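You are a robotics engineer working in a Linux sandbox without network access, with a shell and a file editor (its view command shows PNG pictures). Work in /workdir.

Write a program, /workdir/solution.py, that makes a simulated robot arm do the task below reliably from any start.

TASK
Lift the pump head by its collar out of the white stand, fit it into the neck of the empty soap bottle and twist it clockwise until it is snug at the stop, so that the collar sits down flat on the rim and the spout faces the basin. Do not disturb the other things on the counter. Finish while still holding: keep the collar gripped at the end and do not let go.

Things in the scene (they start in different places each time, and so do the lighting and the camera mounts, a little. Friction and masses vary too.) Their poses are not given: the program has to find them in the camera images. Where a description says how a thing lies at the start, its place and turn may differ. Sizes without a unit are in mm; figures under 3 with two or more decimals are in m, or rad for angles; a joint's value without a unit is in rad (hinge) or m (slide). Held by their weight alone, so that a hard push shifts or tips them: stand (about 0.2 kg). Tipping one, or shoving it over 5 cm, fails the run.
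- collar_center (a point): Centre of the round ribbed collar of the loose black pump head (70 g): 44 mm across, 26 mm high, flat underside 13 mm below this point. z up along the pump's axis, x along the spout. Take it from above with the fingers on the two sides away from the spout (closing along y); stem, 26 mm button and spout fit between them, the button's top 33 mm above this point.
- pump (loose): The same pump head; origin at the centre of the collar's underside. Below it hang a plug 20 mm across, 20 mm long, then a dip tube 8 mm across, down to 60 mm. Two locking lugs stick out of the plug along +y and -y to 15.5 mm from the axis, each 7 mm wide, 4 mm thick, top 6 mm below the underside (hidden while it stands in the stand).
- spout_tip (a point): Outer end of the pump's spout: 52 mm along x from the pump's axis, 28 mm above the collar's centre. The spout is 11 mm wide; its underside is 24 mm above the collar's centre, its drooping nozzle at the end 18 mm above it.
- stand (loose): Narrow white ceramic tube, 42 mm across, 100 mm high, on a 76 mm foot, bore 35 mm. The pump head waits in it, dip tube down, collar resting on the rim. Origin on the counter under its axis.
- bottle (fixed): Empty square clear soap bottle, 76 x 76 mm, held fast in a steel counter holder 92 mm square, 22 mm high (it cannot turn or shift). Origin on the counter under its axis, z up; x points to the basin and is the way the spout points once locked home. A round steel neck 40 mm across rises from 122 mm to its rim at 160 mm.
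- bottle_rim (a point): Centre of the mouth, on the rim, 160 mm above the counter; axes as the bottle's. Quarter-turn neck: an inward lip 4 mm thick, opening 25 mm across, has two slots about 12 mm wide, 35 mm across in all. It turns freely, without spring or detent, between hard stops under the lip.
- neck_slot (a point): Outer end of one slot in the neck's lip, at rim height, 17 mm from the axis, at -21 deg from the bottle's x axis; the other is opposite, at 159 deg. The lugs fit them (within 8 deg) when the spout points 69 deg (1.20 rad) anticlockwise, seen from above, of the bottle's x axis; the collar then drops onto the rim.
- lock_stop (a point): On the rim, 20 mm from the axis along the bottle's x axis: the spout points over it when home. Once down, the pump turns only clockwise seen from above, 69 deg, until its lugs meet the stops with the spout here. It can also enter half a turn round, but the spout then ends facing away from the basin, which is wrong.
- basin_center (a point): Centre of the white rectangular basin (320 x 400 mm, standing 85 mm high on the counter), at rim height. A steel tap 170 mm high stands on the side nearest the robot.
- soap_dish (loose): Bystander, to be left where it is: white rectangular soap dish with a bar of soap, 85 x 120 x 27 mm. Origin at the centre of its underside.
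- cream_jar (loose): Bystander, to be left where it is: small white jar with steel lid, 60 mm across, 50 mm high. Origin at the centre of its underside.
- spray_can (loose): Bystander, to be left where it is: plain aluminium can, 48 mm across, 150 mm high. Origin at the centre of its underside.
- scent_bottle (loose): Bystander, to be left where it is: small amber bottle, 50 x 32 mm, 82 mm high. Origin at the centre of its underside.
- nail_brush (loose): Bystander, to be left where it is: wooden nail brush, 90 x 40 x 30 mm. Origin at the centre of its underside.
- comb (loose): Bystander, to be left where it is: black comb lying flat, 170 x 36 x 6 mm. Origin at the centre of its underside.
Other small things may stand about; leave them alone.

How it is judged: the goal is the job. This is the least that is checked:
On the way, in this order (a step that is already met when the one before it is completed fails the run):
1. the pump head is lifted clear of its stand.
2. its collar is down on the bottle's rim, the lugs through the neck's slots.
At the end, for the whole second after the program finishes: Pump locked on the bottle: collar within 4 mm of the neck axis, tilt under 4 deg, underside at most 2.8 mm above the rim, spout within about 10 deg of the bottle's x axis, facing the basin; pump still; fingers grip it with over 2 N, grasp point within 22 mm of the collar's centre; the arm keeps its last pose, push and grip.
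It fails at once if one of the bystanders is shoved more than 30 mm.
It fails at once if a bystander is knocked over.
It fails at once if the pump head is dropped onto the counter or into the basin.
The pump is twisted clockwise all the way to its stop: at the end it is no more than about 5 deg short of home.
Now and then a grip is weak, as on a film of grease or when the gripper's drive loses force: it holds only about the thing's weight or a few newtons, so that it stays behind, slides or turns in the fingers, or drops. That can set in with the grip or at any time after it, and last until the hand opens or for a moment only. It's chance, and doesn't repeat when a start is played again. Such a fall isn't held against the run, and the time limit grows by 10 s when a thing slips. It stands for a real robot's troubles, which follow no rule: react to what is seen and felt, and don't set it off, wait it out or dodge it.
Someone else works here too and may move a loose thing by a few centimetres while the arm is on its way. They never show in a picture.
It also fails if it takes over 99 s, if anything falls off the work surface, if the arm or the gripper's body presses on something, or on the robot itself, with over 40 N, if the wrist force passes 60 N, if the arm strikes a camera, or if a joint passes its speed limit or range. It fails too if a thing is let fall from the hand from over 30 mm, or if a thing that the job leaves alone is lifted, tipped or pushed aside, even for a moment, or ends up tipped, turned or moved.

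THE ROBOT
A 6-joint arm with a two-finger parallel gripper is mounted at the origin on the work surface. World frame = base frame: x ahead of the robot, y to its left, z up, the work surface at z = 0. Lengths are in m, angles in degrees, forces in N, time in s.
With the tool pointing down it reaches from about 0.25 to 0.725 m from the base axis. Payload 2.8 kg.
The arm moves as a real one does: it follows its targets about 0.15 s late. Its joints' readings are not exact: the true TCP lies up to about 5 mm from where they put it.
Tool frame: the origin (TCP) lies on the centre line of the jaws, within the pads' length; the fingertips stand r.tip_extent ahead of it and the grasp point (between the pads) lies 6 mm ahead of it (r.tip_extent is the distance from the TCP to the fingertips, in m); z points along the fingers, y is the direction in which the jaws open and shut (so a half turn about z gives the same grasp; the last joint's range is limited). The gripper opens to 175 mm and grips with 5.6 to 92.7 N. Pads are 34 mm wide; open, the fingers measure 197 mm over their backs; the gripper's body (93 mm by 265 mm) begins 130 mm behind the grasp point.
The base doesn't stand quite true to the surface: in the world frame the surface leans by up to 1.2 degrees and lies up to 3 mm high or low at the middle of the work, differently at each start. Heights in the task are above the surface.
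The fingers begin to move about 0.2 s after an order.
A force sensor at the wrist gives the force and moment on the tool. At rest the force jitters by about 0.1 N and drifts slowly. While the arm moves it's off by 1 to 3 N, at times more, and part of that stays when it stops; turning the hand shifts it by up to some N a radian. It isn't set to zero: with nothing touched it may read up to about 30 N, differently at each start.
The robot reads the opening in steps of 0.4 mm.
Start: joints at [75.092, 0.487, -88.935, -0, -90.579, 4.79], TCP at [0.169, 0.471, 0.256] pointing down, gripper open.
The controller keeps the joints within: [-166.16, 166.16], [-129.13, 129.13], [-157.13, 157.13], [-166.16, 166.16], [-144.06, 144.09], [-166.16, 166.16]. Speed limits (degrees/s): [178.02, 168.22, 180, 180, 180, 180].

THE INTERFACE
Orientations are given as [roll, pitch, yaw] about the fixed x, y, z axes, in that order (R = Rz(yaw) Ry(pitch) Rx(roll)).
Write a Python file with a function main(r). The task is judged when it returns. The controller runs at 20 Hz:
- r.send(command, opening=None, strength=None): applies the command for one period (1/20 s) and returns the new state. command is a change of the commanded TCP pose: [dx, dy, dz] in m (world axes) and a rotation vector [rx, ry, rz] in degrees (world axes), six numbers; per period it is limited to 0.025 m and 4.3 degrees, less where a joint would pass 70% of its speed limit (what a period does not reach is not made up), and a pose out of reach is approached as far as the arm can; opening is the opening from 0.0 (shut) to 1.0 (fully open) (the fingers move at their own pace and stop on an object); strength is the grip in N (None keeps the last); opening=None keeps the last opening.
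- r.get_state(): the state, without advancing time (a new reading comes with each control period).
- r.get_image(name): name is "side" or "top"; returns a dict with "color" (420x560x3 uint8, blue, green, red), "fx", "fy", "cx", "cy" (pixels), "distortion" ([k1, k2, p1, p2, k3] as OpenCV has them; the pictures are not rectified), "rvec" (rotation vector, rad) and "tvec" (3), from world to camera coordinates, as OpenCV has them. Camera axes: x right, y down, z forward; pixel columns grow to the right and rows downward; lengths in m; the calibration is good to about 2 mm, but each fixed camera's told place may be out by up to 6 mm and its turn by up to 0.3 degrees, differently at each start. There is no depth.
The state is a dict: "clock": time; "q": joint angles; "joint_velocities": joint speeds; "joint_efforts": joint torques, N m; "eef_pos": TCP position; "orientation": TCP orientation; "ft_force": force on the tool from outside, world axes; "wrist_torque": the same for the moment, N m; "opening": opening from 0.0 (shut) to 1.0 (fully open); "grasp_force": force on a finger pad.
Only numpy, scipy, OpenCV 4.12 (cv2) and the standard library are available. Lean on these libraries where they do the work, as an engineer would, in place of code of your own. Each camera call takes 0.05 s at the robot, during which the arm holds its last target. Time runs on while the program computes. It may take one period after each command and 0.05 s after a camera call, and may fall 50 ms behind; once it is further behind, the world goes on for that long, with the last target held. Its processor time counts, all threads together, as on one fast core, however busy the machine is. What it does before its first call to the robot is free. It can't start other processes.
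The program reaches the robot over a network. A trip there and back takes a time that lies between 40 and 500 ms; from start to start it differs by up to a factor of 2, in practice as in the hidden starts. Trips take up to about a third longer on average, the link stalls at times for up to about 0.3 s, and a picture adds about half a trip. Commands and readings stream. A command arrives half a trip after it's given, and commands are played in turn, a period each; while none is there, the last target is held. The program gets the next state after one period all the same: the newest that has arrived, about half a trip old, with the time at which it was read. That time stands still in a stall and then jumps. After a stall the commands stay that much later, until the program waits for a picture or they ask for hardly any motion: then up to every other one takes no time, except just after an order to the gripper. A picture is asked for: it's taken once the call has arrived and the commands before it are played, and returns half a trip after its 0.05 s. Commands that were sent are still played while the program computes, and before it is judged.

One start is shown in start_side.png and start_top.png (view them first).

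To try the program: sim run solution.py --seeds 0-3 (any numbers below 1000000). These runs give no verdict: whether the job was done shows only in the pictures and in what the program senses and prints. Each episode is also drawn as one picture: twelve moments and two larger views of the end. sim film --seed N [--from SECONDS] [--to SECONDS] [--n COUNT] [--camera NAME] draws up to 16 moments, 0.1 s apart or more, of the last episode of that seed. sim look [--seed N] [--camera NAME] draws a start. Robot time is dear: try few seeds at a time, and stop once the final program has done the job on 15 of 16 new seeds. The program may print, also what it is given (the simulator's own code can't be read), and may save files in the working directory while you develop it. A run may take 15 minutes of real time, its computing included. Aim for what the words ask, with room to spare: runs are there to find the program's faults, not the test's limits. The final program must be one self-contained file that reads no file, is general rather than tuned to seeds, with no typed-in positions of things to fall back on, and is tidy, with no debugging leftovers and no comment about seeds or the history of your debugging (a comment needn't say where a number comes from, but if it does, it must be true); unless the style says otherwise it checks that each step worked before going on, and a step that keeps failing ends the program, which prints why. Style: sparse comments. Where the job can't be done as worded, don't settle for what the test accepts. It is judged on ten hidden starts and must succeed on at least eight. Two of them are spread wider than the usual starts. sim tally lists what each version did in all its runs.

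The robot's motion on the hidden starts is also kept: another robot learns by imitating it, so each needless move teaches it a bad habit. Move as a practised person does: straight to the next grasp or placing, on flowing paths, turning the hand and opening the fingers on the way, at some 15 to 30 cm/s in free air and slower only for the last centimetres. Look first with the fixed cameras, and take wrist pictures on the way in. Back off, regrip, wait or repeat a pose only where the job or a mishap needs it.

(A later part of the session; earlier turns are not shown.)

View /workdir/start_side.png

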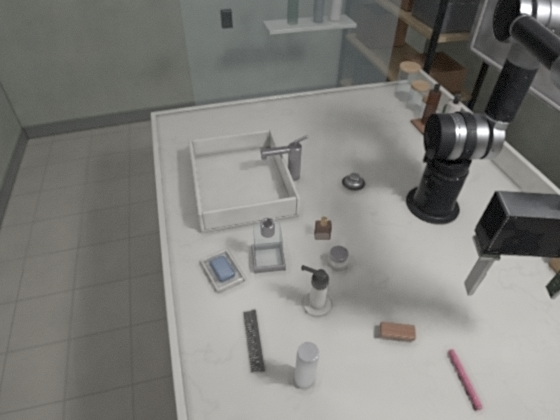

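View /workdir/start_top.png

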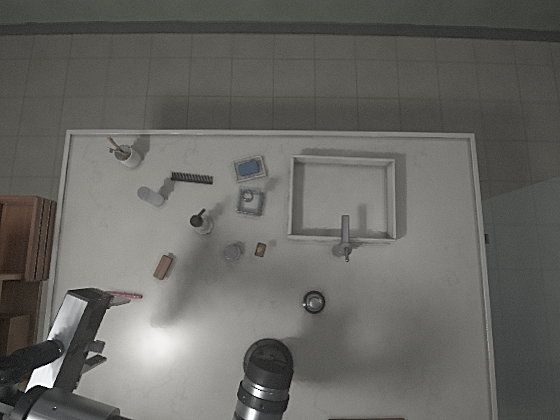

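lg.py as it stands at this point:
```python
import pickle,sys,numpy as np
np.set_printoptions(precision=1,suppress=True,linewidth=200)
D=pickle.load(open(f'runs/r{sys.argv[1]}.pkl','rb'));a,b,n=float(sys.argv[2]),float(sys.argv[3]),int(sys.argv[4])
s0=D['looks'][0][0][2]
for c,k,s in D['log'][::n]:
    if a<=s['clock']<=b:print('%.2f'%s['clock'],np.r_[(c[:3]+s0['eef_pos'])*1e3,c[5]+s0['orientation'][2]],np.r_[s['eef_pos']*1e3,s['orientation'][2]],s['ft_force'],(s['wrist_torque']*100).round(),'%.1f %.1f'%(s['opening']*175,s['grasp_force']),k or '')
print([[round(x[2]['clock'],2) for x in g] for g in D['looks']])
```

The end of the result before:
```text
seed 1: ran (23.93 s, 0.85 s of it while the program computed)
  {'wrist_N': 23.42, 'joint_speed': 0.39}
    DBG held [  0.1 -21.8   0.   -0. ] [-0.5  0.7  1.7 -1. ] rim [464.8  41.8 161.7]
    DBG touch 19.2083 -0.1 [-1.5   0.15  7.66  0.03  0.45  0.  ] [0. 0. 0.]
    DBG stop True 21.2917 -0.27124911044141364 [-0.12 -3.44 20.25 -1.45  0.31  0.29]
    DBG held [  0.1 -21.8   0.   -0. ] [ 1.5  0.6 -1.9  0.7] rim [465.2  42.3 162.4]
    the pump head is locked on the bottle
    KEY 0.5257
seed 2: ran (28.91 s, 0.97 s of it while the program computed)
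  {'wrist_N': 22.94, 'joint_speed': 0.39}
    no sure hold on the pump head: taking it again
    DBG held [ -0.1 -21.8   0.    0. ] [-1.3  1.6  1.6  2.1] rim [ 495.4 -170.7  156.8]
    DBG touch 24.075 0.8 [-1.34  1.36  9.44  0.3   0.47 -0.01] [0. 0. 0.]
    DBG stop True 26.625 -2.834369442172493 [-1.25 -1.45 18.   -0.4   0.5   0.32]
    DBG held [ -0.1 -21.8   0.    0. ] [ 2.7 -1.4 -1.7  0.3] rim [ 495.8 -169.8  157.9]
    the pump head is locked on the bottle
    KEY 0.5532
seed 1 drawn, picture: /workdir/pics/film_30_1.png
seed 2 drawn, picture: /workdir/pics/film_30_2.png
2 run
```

```bash
cd /workdir; python3 lg.py 1 13 30 3; python3 lg.py 2 5.5 14 3;python3 lg.py 2 23.5 30 2
```

View /workdir/pics/film_30_2.png

```text
13.02 [465.2  42.9 258.8 -19.7] [465.4  43.1 259.8 -19.7] [ 0.1 -7.9 -4. ] [ -2.   5. -10.] 43.1 60.0 
13.18 [465.   42.6 255.5 -19.7] [465.4  43.1 259.8 -19.7] [ 0.1 -7.8 -4. ] [ -2.   4. -10.] 43.1 60.0 
13.32 [464.8  42.  245.  -19.7] [465.4  43.1 259.8 -19.7] [ 0.1 -7.8 -4.1] [-2.  5. -9.] 43.1 60.0 
13.49 [464.8  41.9 228.6 -19.7] [465.4  43.1 259.8 -19.7] [ 0.1 -7.8 -4.1] [ -3.   4. -10.] 43.1 60.0 
13.64 [464.8  41.9 213.1 -19.7] [465.4  43.1 259.6 -19.7] [ 0.2 -7.8 -3.9] [ -2.   4. -10.] 43.1 60.0 
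13.76 [464.8  41.9 206.  -19.7] [465.4  42.9 257.9 -19.7] [ 0.3 -7.7 -3.6] [ -0.   5. -10.] 43.1 60.0 
13.94 [464.8  41.9 204.3 -19.7] [465.3  42.3 248.4 -19.7] [ 0.  -7.7 -3.5] [ -2.   4. -10.] 43.1 60.0 
14.09 [464.8  41.9 203.1 -19.7] [464.9  42.1 233.5 -19.7] [ 0.4 -7.7 -3.9] [ -2.   4. -11.] 43.1 60.0 
14.22 [464.8  41.9 202.3 -19.7] [464.7  42.1 220.2 -19.7] [-0.2 -7.9 -3.8] [ -3.   5. -11.] 43.1 60.0 
14.39 [464.8  41.9 202.3 -19.7] [464.7  42.1 209.5 -19.7] [-0.  -7.9 -4.5] [ -3.   5. -10.] 43.1 60.0 
14.53 [464.8  41.9 202.3 -19.7] [465.   42.2 206.2 -19.7] [ 0.  -7.7 -4.4] [ -2.   4. -10.] 43.1 60.0 
14.64 [464.8  41.9 201.1 -19.7] [465.1  42.2 205.  -19.7] [ 0.1 -7.6 -4. ] [ -3.   5. -11.] 43.1 60.0 
14.80 [464.8  41.9 199.9 -19.7] [465.   42.2 203.5 -19.7] [ 0.2 -7.8 -4.3] [ -3.   4. -11.] 43.1 60.0 
14.92 [464.8  41.9 198.7 -19.7] [464.9  42.2 203.1 -19.7] [ 0.1 -7.6 -4.2] [ -1.   5. -10.] 43.1 60.0 
15.12 [464.8  41.9 198.7 -19.7] [464.9  42.2 203.  -19.7] [ 0.  -7.8 -4. ] [-1.  5. -9.] 43.1 60.0 
15.28 [464.8  41.9 198.3 -19.7] [464.9  42.2 202.1 -19.7] [ 0.  -7.7 -4.3] [ -2.   5. -10.] 43.1 60.0 
15.43 [464.8  41.9 197.1 -19.7] [464.9  42.2 200.9 -19.7] [ 0.1 -7.9 -3.9] [ -2.   5. -11.] 43.1 60.0 
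15.53 [464.8  41.9 195.9 -19.7] [464.8  42.2 200.1 -19.7] [ 0.1 -7.8 -4.2] [ -1.   4. -11.] 43.1 60.0 
15.69 [464.8  41.9 195.1 -19.7] [464.8  42.1 199.4 -19.7] [ 0.1 -7.9 -4.4] [ -2.   3. -11.] 43.1 60.0 
15.87 [464.8  41.9 195.1 -19.7] [465.   42.2 199.3 -19.7] [-0.  -8.  -4.2] [ -2.   4. -11.] 43.1 60.0 
15.99 [464.8  41.9 194.3 -19.7] [464.9  42.2 198.6 -19.7] [-0.1 -8.  -4.2] [ -4.   6. -11.] 43.1 60.0 
16.18 [464.8  41.9 193.5 -19.7] [464.8  42.2 197.  -19.7] [-0.1 -7.8 -4.2] [ -2.   5. -10.] 43.1 60.0 
16.32 [464.8  41.9 192.3 -19.7] [464.9  42.2 196.2 -19.7] [ 0.2 -7.7 -4.1] [-4.  5. -9.] 43.1 60.0 
16.46 [464.8  41.9 191.5 -19.7] [464.8  42.2 195.8 -19.7] [-0.  -8.  -4.2] [ -3.   5. -11.] 43.1 60.0 
16.63 [464.8  41.9 191.5 -19.7] [464.9  42.2 195.5 -19.7] [ 0.1 -7.8 -4.1] [ -3.   4. -10.] 43.1 60.0 
16.78 [464.8  41.9 190.7 -19.7] [464.9  42.2 194.8 -19.7] [-0.1 -7.9 -4. ] [ -2.   6. -11.] 43.1 60.0 
16.90 [464.8  41.9 189.9 -19.7] [464.9  42.2 193.9 -19.7] [ 0.2 -7.9 -4.2] [ -3.   4. -10.] 43.1 60.0 
17.07 [464.8  41.9 188.7 -19.7] [464.8  42.2 192.6 -19.7] [-0.1 -7.9 -4.3] [ -1.   4. -11.] 43.1 60.0 
17.23 [464.8  41.9 187.9 -19.7] [464.9  42.2 192.1 -19.7] [-0.  -7.7 -4.1] [ -1.   5. -10.] 43.1 60.0 
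17.39 [464.8  41.9 187.5 -19.7] [464.9  42.2 191.5 -19.7] [ 0.2 -8.  -4.3] [ -1.   5. -10.] 43.1 60.0 
17.52 [464.8  41.9 186.7 -19.7] [464.9  42.2 190.7 -19.7] [ 0.2 -7.8 -4.2] [ -3.   3. -11.] 43.1 60.0 
17.69 [464.8  41.9 186.3 -19.7] [464.9  42.2 189.6 -19.7] [ 0.2 -7.6 -4.2] [ -1.   5. -10.] 43.1 60.0 
17.84 [464.8  41.9 185.1 -19.7] [464.8  42.2 188.6 -19.7] [ 0.1 -7.5 -4.1] [ -4.   5. -10.] 43.1 60.0 
17.96 [464.8  41.9 184.3 -19.7] [464.9  42.2 188.3 -19.7] [ 0.1 -7.6 -4.2] [ -3.   5. -10.] 43.1 60.0 
18.12 [464.8  41.9 183.5 -19.7] [464.9  42.2 187.5 -19.7] [ 0.1 -7.8 -4. ] [ -2.   4. -10.] 43.1 60.0 
18.25 [464.8  41.9 182.7 -19.7] [464.8  42.2 187.1 -19.7] [ 0.2 -8.  -3.9] [ -3.   6. -11.] 43.1 60.0 
18.44 [464.8  41.9 182.3 -19.7] [464.9  42.2 186.1 -19.7] [ 0.  -7.8 -3.8] [ -2.   5. -10.] 43.1 60.0 
18.54 [464.8  41.9 181.5 -19.7] [464.9  42.2 185.4 -19.7] [-0.1 -7.9 -4. ] [ -1.   5. -11.] 43.1 60.0 
18.74 [464.8  41.9 181.5 -19.7] [464.9  42.2 184.4 -19.7] [ 0.1 -8.  -4.1] [ -2.   5. -11.] 43.1 60.0 
18.89 [464.8  41.9 181.1 -19.7] [464.9  42.2 183.7 -19.7] [ 0.1 -8.  -4. ] [ -2.   4. -10.] 43.1 60.0 
19.02 [464.8  41.9 180.3 -19.7] [464.9  42.2 183.2 -19.7] [-0.5 -7.9  0.8] [ -1.  24. -11.] 43.1 60.0 
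19.12 [464.8  41.9 181.7 -19.7] [464.9  42.2 183.2 -19.7] [-2.  -7.7  6.3] [  4.  63. -10.] 43.1 60.0 
19.34 [464.8  41.9 182.4 -21.2] [464.9  42.2 183.2 -19.7] [-2.7 -7.6  8.3] [  5.  87. -11.] 43.1 60.0 
19.48 [464.8  41.9 182.4 -27.2] [464.9  42.2 183.2 -19.7] [-3.5 -7.6 12.6] [  9. 109. -11.] 43.1 60.0 
19.62 [464.8  41.9 182.4 -37.2] [464.9  42.1 183.2 -19.7] [-5.  -7.2 18.8] [ 14. 150. -12.] 43.1 60.0 
19.78 [464.8  41.9 182.4 -47.7] [464.9  42.2 183.2 -19.7] [-5.2 -7.3 19.3] [ 16. 154. -12.] 43.1 60.0 
19.91 [464.8  41.9 182.4 -58.2] [465.   42.2 183.2 -20.1] [-1.1 -7.6 16.9] [ 3. 46. -2.] 43.1 60.0 
20.09 [464.8  41.9 182.4 -68.7] [465.   42.2 183.2 -24.7] [ 0.3 -7.2 15.6] [-3. -4. -2.] 43.1 60.0 
20.23 [464.8  41.9 182.4 -79.2] [465.   42.2 183.2 -31.9] [ 0.8 -6.7 16.4] [-14.  -5.  -2.] 43.1 60.0 
20.38 [464.8  41.9 182.5 -85.9] [465.   42.2 183.2 -42.5] [ 1.4 -7.9 16.9] [-21.  -5.  -0.] 43.1 60.0 
20.54 [464.8  41.9 182.7 -88.7] [465.1  42.1 183.2 -53.5] [ 1.2 -7.2 17.9] [-27.  -5.   2.] 43.1 60.0 
20.69 [464.8  41.9 182.8 -89.9] [465.1  42.1 183.2 -64. ] [ 0.7 -7.6 18.3] [-26.  -2.   4.] 43.1 60.0 
20.77 [464.8  41.9 182.9 -90.3] [465.   42.1 183.2 -69.2] [ 0.9 -7.5 17.9] [-27.  -0.   5.] 43.1 60.0 
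20.98 [464.8  41.9 183.  -90.6] [465.1  42.1 183.2 -81.9] [ 1.  -7.4 18.6] [-29.   1.   9.] 43.1 60.0 
21.14 [464.8  41.9 183.1 -90.6] [465.1  42.1 183.2 -87. ] [ 0.5 -9.7 16.2] [-94.  14.  12.] 43.1 60.0 
21.29 [464.8  41.9 183.3 -91.2] [465.   42.  183.2 -89. ] [  0.  -11.4  16.2] [-147.   35.   18.] 43.1 60.0 
21.43 [464.8  41.9 183.3 -91.2] [465.   42.  183.2 -89.9] [ -0.1 -11.6  16.2] [-149.   34.   26.] 43.1 60.0 
[[0.51, 1.37], [5.06, 5.83], [12.08, 12.9], [22.24]]
5.57 [449.4 305.7 204.5 -22.2] [400.5 335.8 213.3 -22.3] [ -1.1  -2.9 -12. ] [20. -5.  2.] 85.0 0.0 
5.71 [464.1 296.7 192.5 -22.2] [404.8 333.4 212.9 -22.2] [ -1.2  -2.9 -12. ] [25. -0.  1.] 85.0 0.0 
5.87 [468.  294.4 171.7 -22.2] [420.4 324.2 211.  -22.1] [ -1.9  -4.  -12.1] [23. -2.  2.] 85.0 0.0 
6.03 [468.1 294.3 149.8 -22.2] [444.  309.7 206.3 -22.3] [ -0.4  -3.3 -11.2] [ 16. -15.   1.] 85.0 0.0 
6.17 [468.1 294.3 134.4 -22.2] [461.3 299.1 196.  -22.4] [ -0.1  -3.8 -12.5] [  7. -15.   1.] 85.0 0.0 
6.33 [468.1 294.3 126.5 -22.2] [468.6 296.  178.9 -22.3] [ -0.2  -3.2 -11.7] [ 15. -17.   2.] 85.0 0.0 
6.44 [468.1 294.3 123.9 -22.2] [468.2 295.2 161.2 -22.2] [ -0.4  -3.  -12.4] [ 18. -10.   1.] 85.0 0.0 
6.62 [468.1 294.3 123.6 -22.2] [467.8 294.8 140.2 -22.2] [ -1.1  -3.9 -12.7] [17. -8.  1.] 85.0 0.0 
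6.78 [468.1 294.3 123.6 -22.2] [468.  295.  130.6 -22.2] [ -0.5  -3.  -12.8] [ 19. -10.   1.] 85.0 0.0 
6.89 [468.1 294.3 123.6 -22.2] [468.  294.9 126.5 -22.2] [ -0.5  -3.3 -12.1] [ 17. -10.   3.] 85.0 0.0 
7.06 [468.1 294.3 123.6 -22.2] [468.3 294.8 124.8 -22.2] [ -0.7  -3.3 -12.1] [ 18. -11.   1.] 85.0 0.0 
7.18 [468.1 294.3 123.6 -22.2] [468.3 294.8 124.6 -22.2] [ -0.9  -3.4 -12. ] [18. -9.  2.] 85.0 0.0 
7.38 [468.1 294.3 123.6 -22.2] [468.3 294.7 124.4 -22.2] [ -0.9  -3.3 -12.1] [ 18. -11.   0.] 51.5 0.0 
7.48 [468.1 294.3 123.6 -22.2] [468.3 294.7 124.4 -22.2] [ -0.8  -3.5 -10.9] [ 13. -14.   1.] 43.1 59.9 
7.67 [468.1 294.3 123.7 -22.2] [468.3 294.7 124.4 -22.2] [ -0.7  -3.2 -11.1] [ 27. -17.   2.] 43.8 18.7 {'opening': 0.48571428571428577}
7.83 [468.1 294.3 123.7 -22.2] [468.3 294.7 124.4 -22.2] [ -0.8  -3.  -11.2] [ 28. -16.   1.] 43.8 17.3 
7.95 [468.1 294.3 123.7 -22.2] [468.3 294.7 124.4 -22.2] [ -0.7  -3.  -11.1] [ 28. -16.   1.] 43.8 17.3 
8.12 [468.1 294.3 123.7 -22.2] [468.3 294.7 124.4 -22.2] [ -0.6  -3.  -11.1] [ 26. -15.   0.] 43.8 17.3 
8.25 [468.1 294.3 123.7 -22.2] [468.2 294.7 124.3 -22.2] [ -1.1  -3.3 -12. ] [18. -8.  2.] 49.0 0.0 
8.43 [468.1 294.3 123.7 -22.2] [468.1 294.5 123.9 -22.2] [ -0.8  -3.3 -12.1] [ 17. -10.   1.] 82.1 0.0 
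8.57 [468.1 294.3 124.3 -22.2] [468.  294.5 123.9 -22.2] [ -0.8  -3.3 -12.2] [ 18. -10.   1.] 85.0 0.0 
8.68 [468.1 294.3 129.2 -22.2] [468.1 294.5 123.9 -22.2] [ -0.8  -3.3 -12.2] [ 20. -10.   0.] 85.0 0.0 
8.84 [468.1 294.3 141.8 -22.2] [468.  294.5 123.9 -22.2] [ -0.8  -3.3 -12.1] [ 18. -10.   1.] 85.0 0.0 
9.03 [468.1 294.3 161.4 -22.2] [468.  294.5 123.9 -22.2] [ -0.9  -3.3 -12.2] [ 18. -10.   2.] 85.0 0.0 
9.16 [468.1 294.3 184.1 -22.2] [467.7 294.3 124.2 -22.2] [ -0.6  -3.7 -13.2] [ 19. -11.   1.] 85.0 0.0 
9.32 [468.1 294.3 210.2 -22.2] [467.3 294.  133.9 -22.2] [ -0.3  -3.2 -13.2] [ 19. -11.   2.] 85.0 0.0 
9.47 [468.1 294.4 241.7 -22.2] [468.1 294.6 152.7 -22.2] [ -0.1  -3.2 -12.8] [ 19. -10.   1.] 85.0 0.0 
9.62 [468.1 294.5 275.1 -22.2] [468.4 294.8 173.8 -22.2] [ -1.   -3.7 -12.9] [18. -9.  1.] 85.0 0.0 
9.78 [468.  294.6 300.1 -22.2] [468.4 294.8 199.7 -22.2] [ -0.9  -4.  -13. ] [18. -9.  2.] 85.0 0.0 
9.93 [468.  294.6 311.5 -22.2] [468.6 294.9 228.3 -22.2] [ -1.8  -4.1 -10.6] [20. -5.  1.] 85.0 0.0 
10.07 [468.  294.6 313.8 -22.2] [468.3 294.5 249.7 -22.2] [ -1.1  -3.9 -12.8] [16. -7.  1.] 85.0 0.0 
10.22 [468.  294.6 313.8 -22.2] [468.6 294.8 280.8 -22.2] [ -0.8  -3.7 -11.3] [ 19. -10.   3.] 85.0 0.0 
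11.74 [468.  294.6 313.2 -22.2] [468.4 294.6 314.5 -22.2] [ -0.7  -3.4 -12.3] [ 19. -10.   3.] 85.0 0.0 
11.91 [468.  294.6 305.1 -22.2] [468.4 294.6 314.5 -22.2] [ -0.6  -3.4 -12.4] [ 19. -10.   2.] 85.0 0.0 
12.09 [468.  294.6 283.2 -22.2] [468.4 294.6 314.5 -22.2] [ -0.6  -3.5 -12.3] [20. -9.  1.] 85.0 0.0 
12.22 [468.  294.5 253.8 -22.2] [468.4 294.6 314.5 -22.2] [ -0.6  -3.5 -12.4] [20. -9.  1.] 85.0 0.0 
12.36 [468.  294.4 224.3 -22.2] [468.1 294.5 312.1 -22.2] [ -0.9  -3.2 -11. ] [17. -7.  2.] 85.0 0.0 
12.54 [468.  294.4 196.9 -22.2] [468.4 294.9 293.2 -22.2] [ -0.6  -3.6 -11.8] [ 19. -11.   1.] 85.0 0.0 
12.68 [468.  294.4 172.1 -22.2] [468.  294.7 269.1 -22.2] [ -0.8  -3.4 -11. ] [ 19. -10.   2.] 85.0 0.0 
12.84 [468.  294.4 150.3 -22.2] [467.7 294.5 238.3 -22.2] [ -0.3  -2.1 -12.3] [19. -9.  1.] 85.0 0.0 
12.98 [468.  294.4 135.1 -22.2] [467.7 294.4 212.9 -22.2] [ -0.4  -4.2 -12.2] [19. -9.  2.] 85.0 0.0 
13.13 [468.  294.4 127.5 -22.2] [467.8 294.5 187.8 -22.2] [ -0.6  -3.  -12.1] [ 18. -10.   2.] 85.0 0.0 
13.29 [468.  294.4 125.  -22.2] [467.8 294.5 162.8 -22.2] [ -0.5  -2.7 -12.5] [18. -9.  0.] 85.0 0.0 
13.43 [468.  294.4 124.8 -22.2] [467.8 294.5 144.6 -22.2] [ -0.9  -3.  -13.2] [17. -9.  1.] 85.0 0.0 
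13.57 [468.  294.4 124.8 -22.2] [467.9 294.6 133.  -22.2] [ -0.8  -3.5 -13.1] [17. -9.  2.] 85.0 0.0 
13.74 [468.  294.4 124.8 -22.2] [468.1 294.8 127.2 -22.2] [ -0.8  -3.6 -12.8] [ 19. -10.   2.] 85.0 0.0 
13.88 [468.  294.4 124.8 -22.2] [468.2 294.8 126.  -22.2] [ -0.6  -3.3 -12.3] [19. -9.  3.] 85.0 0.0 
[[0.38, 0.91], [4.33, 4.9], [10.92, 11.57], [18.37, 18.92], [27.38]]
23.52 [ 495.5 -170.8  177.5  -37.1] [ 495.6 -170.5  181.4  -37.1] [ -3.2  -5.4 -11.8] [-46.  47.   3.] 43.1 59.9 
23.59 [ 495.5 -170.8  177.1  -37.1] [ 495.5 -170.6  180.9  -37.1] [ -2.7  -5.2 -11.8] [-44.  46.   4.] 43.1 59.9 
23.72 [ 495.5 -170.8  176.7  -37.1] [ 495.5 -170.6  180.   -37.1] [ -2.9  -5.2 -11.9] [-40.  42.   3.] 43.1 59.9 
23.80 [ 495.5 -170.8  176.7  -37.1] [ 495.6 -170.6  179.5  -37.1] [ -2.8  -5.3 -11.8] [-39.  44.   3.] 43.1 59.9 
23.92 [ 495.5 -170.8  176.3  -37.1] [ 495.6 -170.6  179.2  -37.1] [-3.6 -4.5 -6.5] [-26.  72.   3.] 43.1 59.8 
24.02 [ 495.5 -170.8  177.7  -37.1] [ 495.6 -170.6  179.1  -37.1] [-4.9 -3.3  0.9] [ -1. 111.   2.] 43.1 59.8 
24.12 [ 495.5 -170.8  178.4  -37.6] [ 495.6 -170.6  179.1  -37.1] [-5.6 -2.6  5.3] [ 14. 139.   2.] 43.1 59.8 
24.22 [ 495.5 -170.8  178.4  -40.1] [ 495.6 -170.6  179.1  -37.1] [-6.1 -2.3  6.9] [ 18. 152.   3.] 43.1 59.8 
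24.32 [ 495.5 -170.8  178.4  -44.6] [ 495.6 -170.6  179.1  -37.1] [-6.4 -2.2  8.2] [ 23. 161.   2.] 43.1 59.8 
24.42 [ 495.5 -170.8  178.4  -51.1] [ 495.6 -170.6  179.1  -37.1] [-6.5 -2.2  9.1] [ 24. 165.   2.] 43.1 59.8 
24.52 [ 495.4 -170.8  178.4  -58.1] [ 495.7 -170.6  179.1  -37.1] [-5.5 -3.2  8.3] [ -2. 135.   6.] 43.1 59.8 
24.60 [ 495.4 -170.8  178.4  -65.1] [ 495.7 -170.6  179.1  -37.6] [-3.1 -4.1  6.8] [-28.  75.   9.] 43.1 59.8 
24.70 [ 495.4 -170.8  178.4  -72.1] [ 495.7 -170.7  179.1  -39.5] [-2.6 -5.2  5.2] [-41.  52.  11.] 43.1 59.8 
24.82 [ 495.4 -170.8  178.4  -79.1] [ 495.7 -170.7  179.1  -44.1] [-2.  -3.9  5.3] [-34.  33.  10.] 43.1 59.8 
24.93 [ 495.4 -170.8  178.4  -86.1] [ 495.9 -170.7  179.1  -50.4] [-1.  -3.3  5.1] [-20.  12.  10.] 43.1 59.8 
25.01 [ 495.4 -170.8  178.5  -93.1] [ 496.  -170.7  179.1  -55.9] [-0.8 -3.2  5.7] [-23.   8.   9.] 43.1 59.8 
25.06 [ 495.4 -170.8  178.5  -99.4] [ 496.  -170.7  179.1  -59.3] [-1.2 -4.1  5.9] [-27.  10.  10.] 43.1 59.8 
25.22 [ 495.4 -170.8  178.6 -103.2] [ 496.  -170.7  179.1  -70.3] [-0.9 -4.3  7.2] [-30.  16.   9.] 43.1 59.8 
25.31 [ 495.4 -170.8  178.7 -105.3] [ 496.  -170.8  179.2  -76.7] [-1.  -4.4  7.4] [-31.  19.  11.] 43.1 59.8 
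25.38 [ 495.4 -170.8  178.8 -106.5] [ 496.  -170.8  179.2  -81. ] [-1.7 -4.5  8.8] [-31.  23.   9.] 43.1 59.8 
25.52 [ 495.4 -170.8  178.9 -107.2] [ 496.  -170.7  179.2  -88.2] [-1.6 -4.6 10.1] [-28.  26.  11.] 43.1 59.8 
25.62 [ 495.4 -170.8  178.9 -107.6] [ 496.  -170.8  179.2  -94.3] [-1.5 -4.2 10.6] [-27.  30.  10.] 43.1 59.8 
25.73 [ 495.4 -170.8  179.  -107.8] [ 496.  -170.8  179.2  -99.8] [-2.  -4.5  9.9] [-24.  33.  10.] 43.1 59.8 
25.82 [ 495.4 -170.8  179.1 -107.9] [ 496.  -170.8  179.2 -103.2] [-2.3 -4.9  9.6] [-36.  44.  10.] 43.1 59.8 
25.91 [ 495.4 -170.8  179.2 -108. ] [ 496.  -170.9  179.2 -105. ] [-2.7 -5.7  8.9] [-54.  68.  12.] 43.1 59.8 
26.01 [ 495.4 -170.8  179.3 -108.6] [ 495.9 -171.1  179.2 -106.3] [-3.2 -5.7  9.1] [-61.  77.  13.] 43.1 59.8 
26.12 [ 495.4 -170.8  179.3 -109.5] [ 495.8 -171.2  179.2 -107.1] [-3.5 -6.3  8.9] [-68.  83.  15.] 43.1 59.8 
26.22 [ 495.4 -170.8  179.4 -110.3] [ 495.8 -171.3  179.2 -107.5] [-3.7 -6.1  8.7] [-70.  85.  17.] 43.1 59.8 
26.28 [ 495.4 -170.8  179.5 -110.8] [ 495.8 -171.3  179.3 -107.7] [-3.8 -6.1  8.5] [-70.  85.  19.] 43.1 59.8 
26.43 [ 495.4 -170.8  179.6 -111.2] [ 495.8 -171.3  179.2 -107.9] [-4.1 -6.2  7.2] [-72.  94.  22.] 43.1 59.8 
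26.49 [ 495.4 -170.8  179.7 -111.6] [ 495.8 -171.3  179.2 -108.1] [-4.1 -6.4  7.3] [-77.  92.  24.] 43.1 59.8 
26.62 [ 495.4 -170.8  179.7 -111.9] [ 495.8 -171.3  179.3 -108.9] [-4.1 -6.7  6.1] [-83.  95.  35.] 43.1 59.8 
26.68 [ 495.4 -170.8  179.7 -111.9] [ 495.9 -171.4  179.3 -109.3] [-4.1 -6.8  6.1] [-86.  94.  42.] 43.1 59.8 
[[0.38, 0.91], [4.33, 4.9], [10.92, 11.57], [18.37, 18.92], [27.38]]
```

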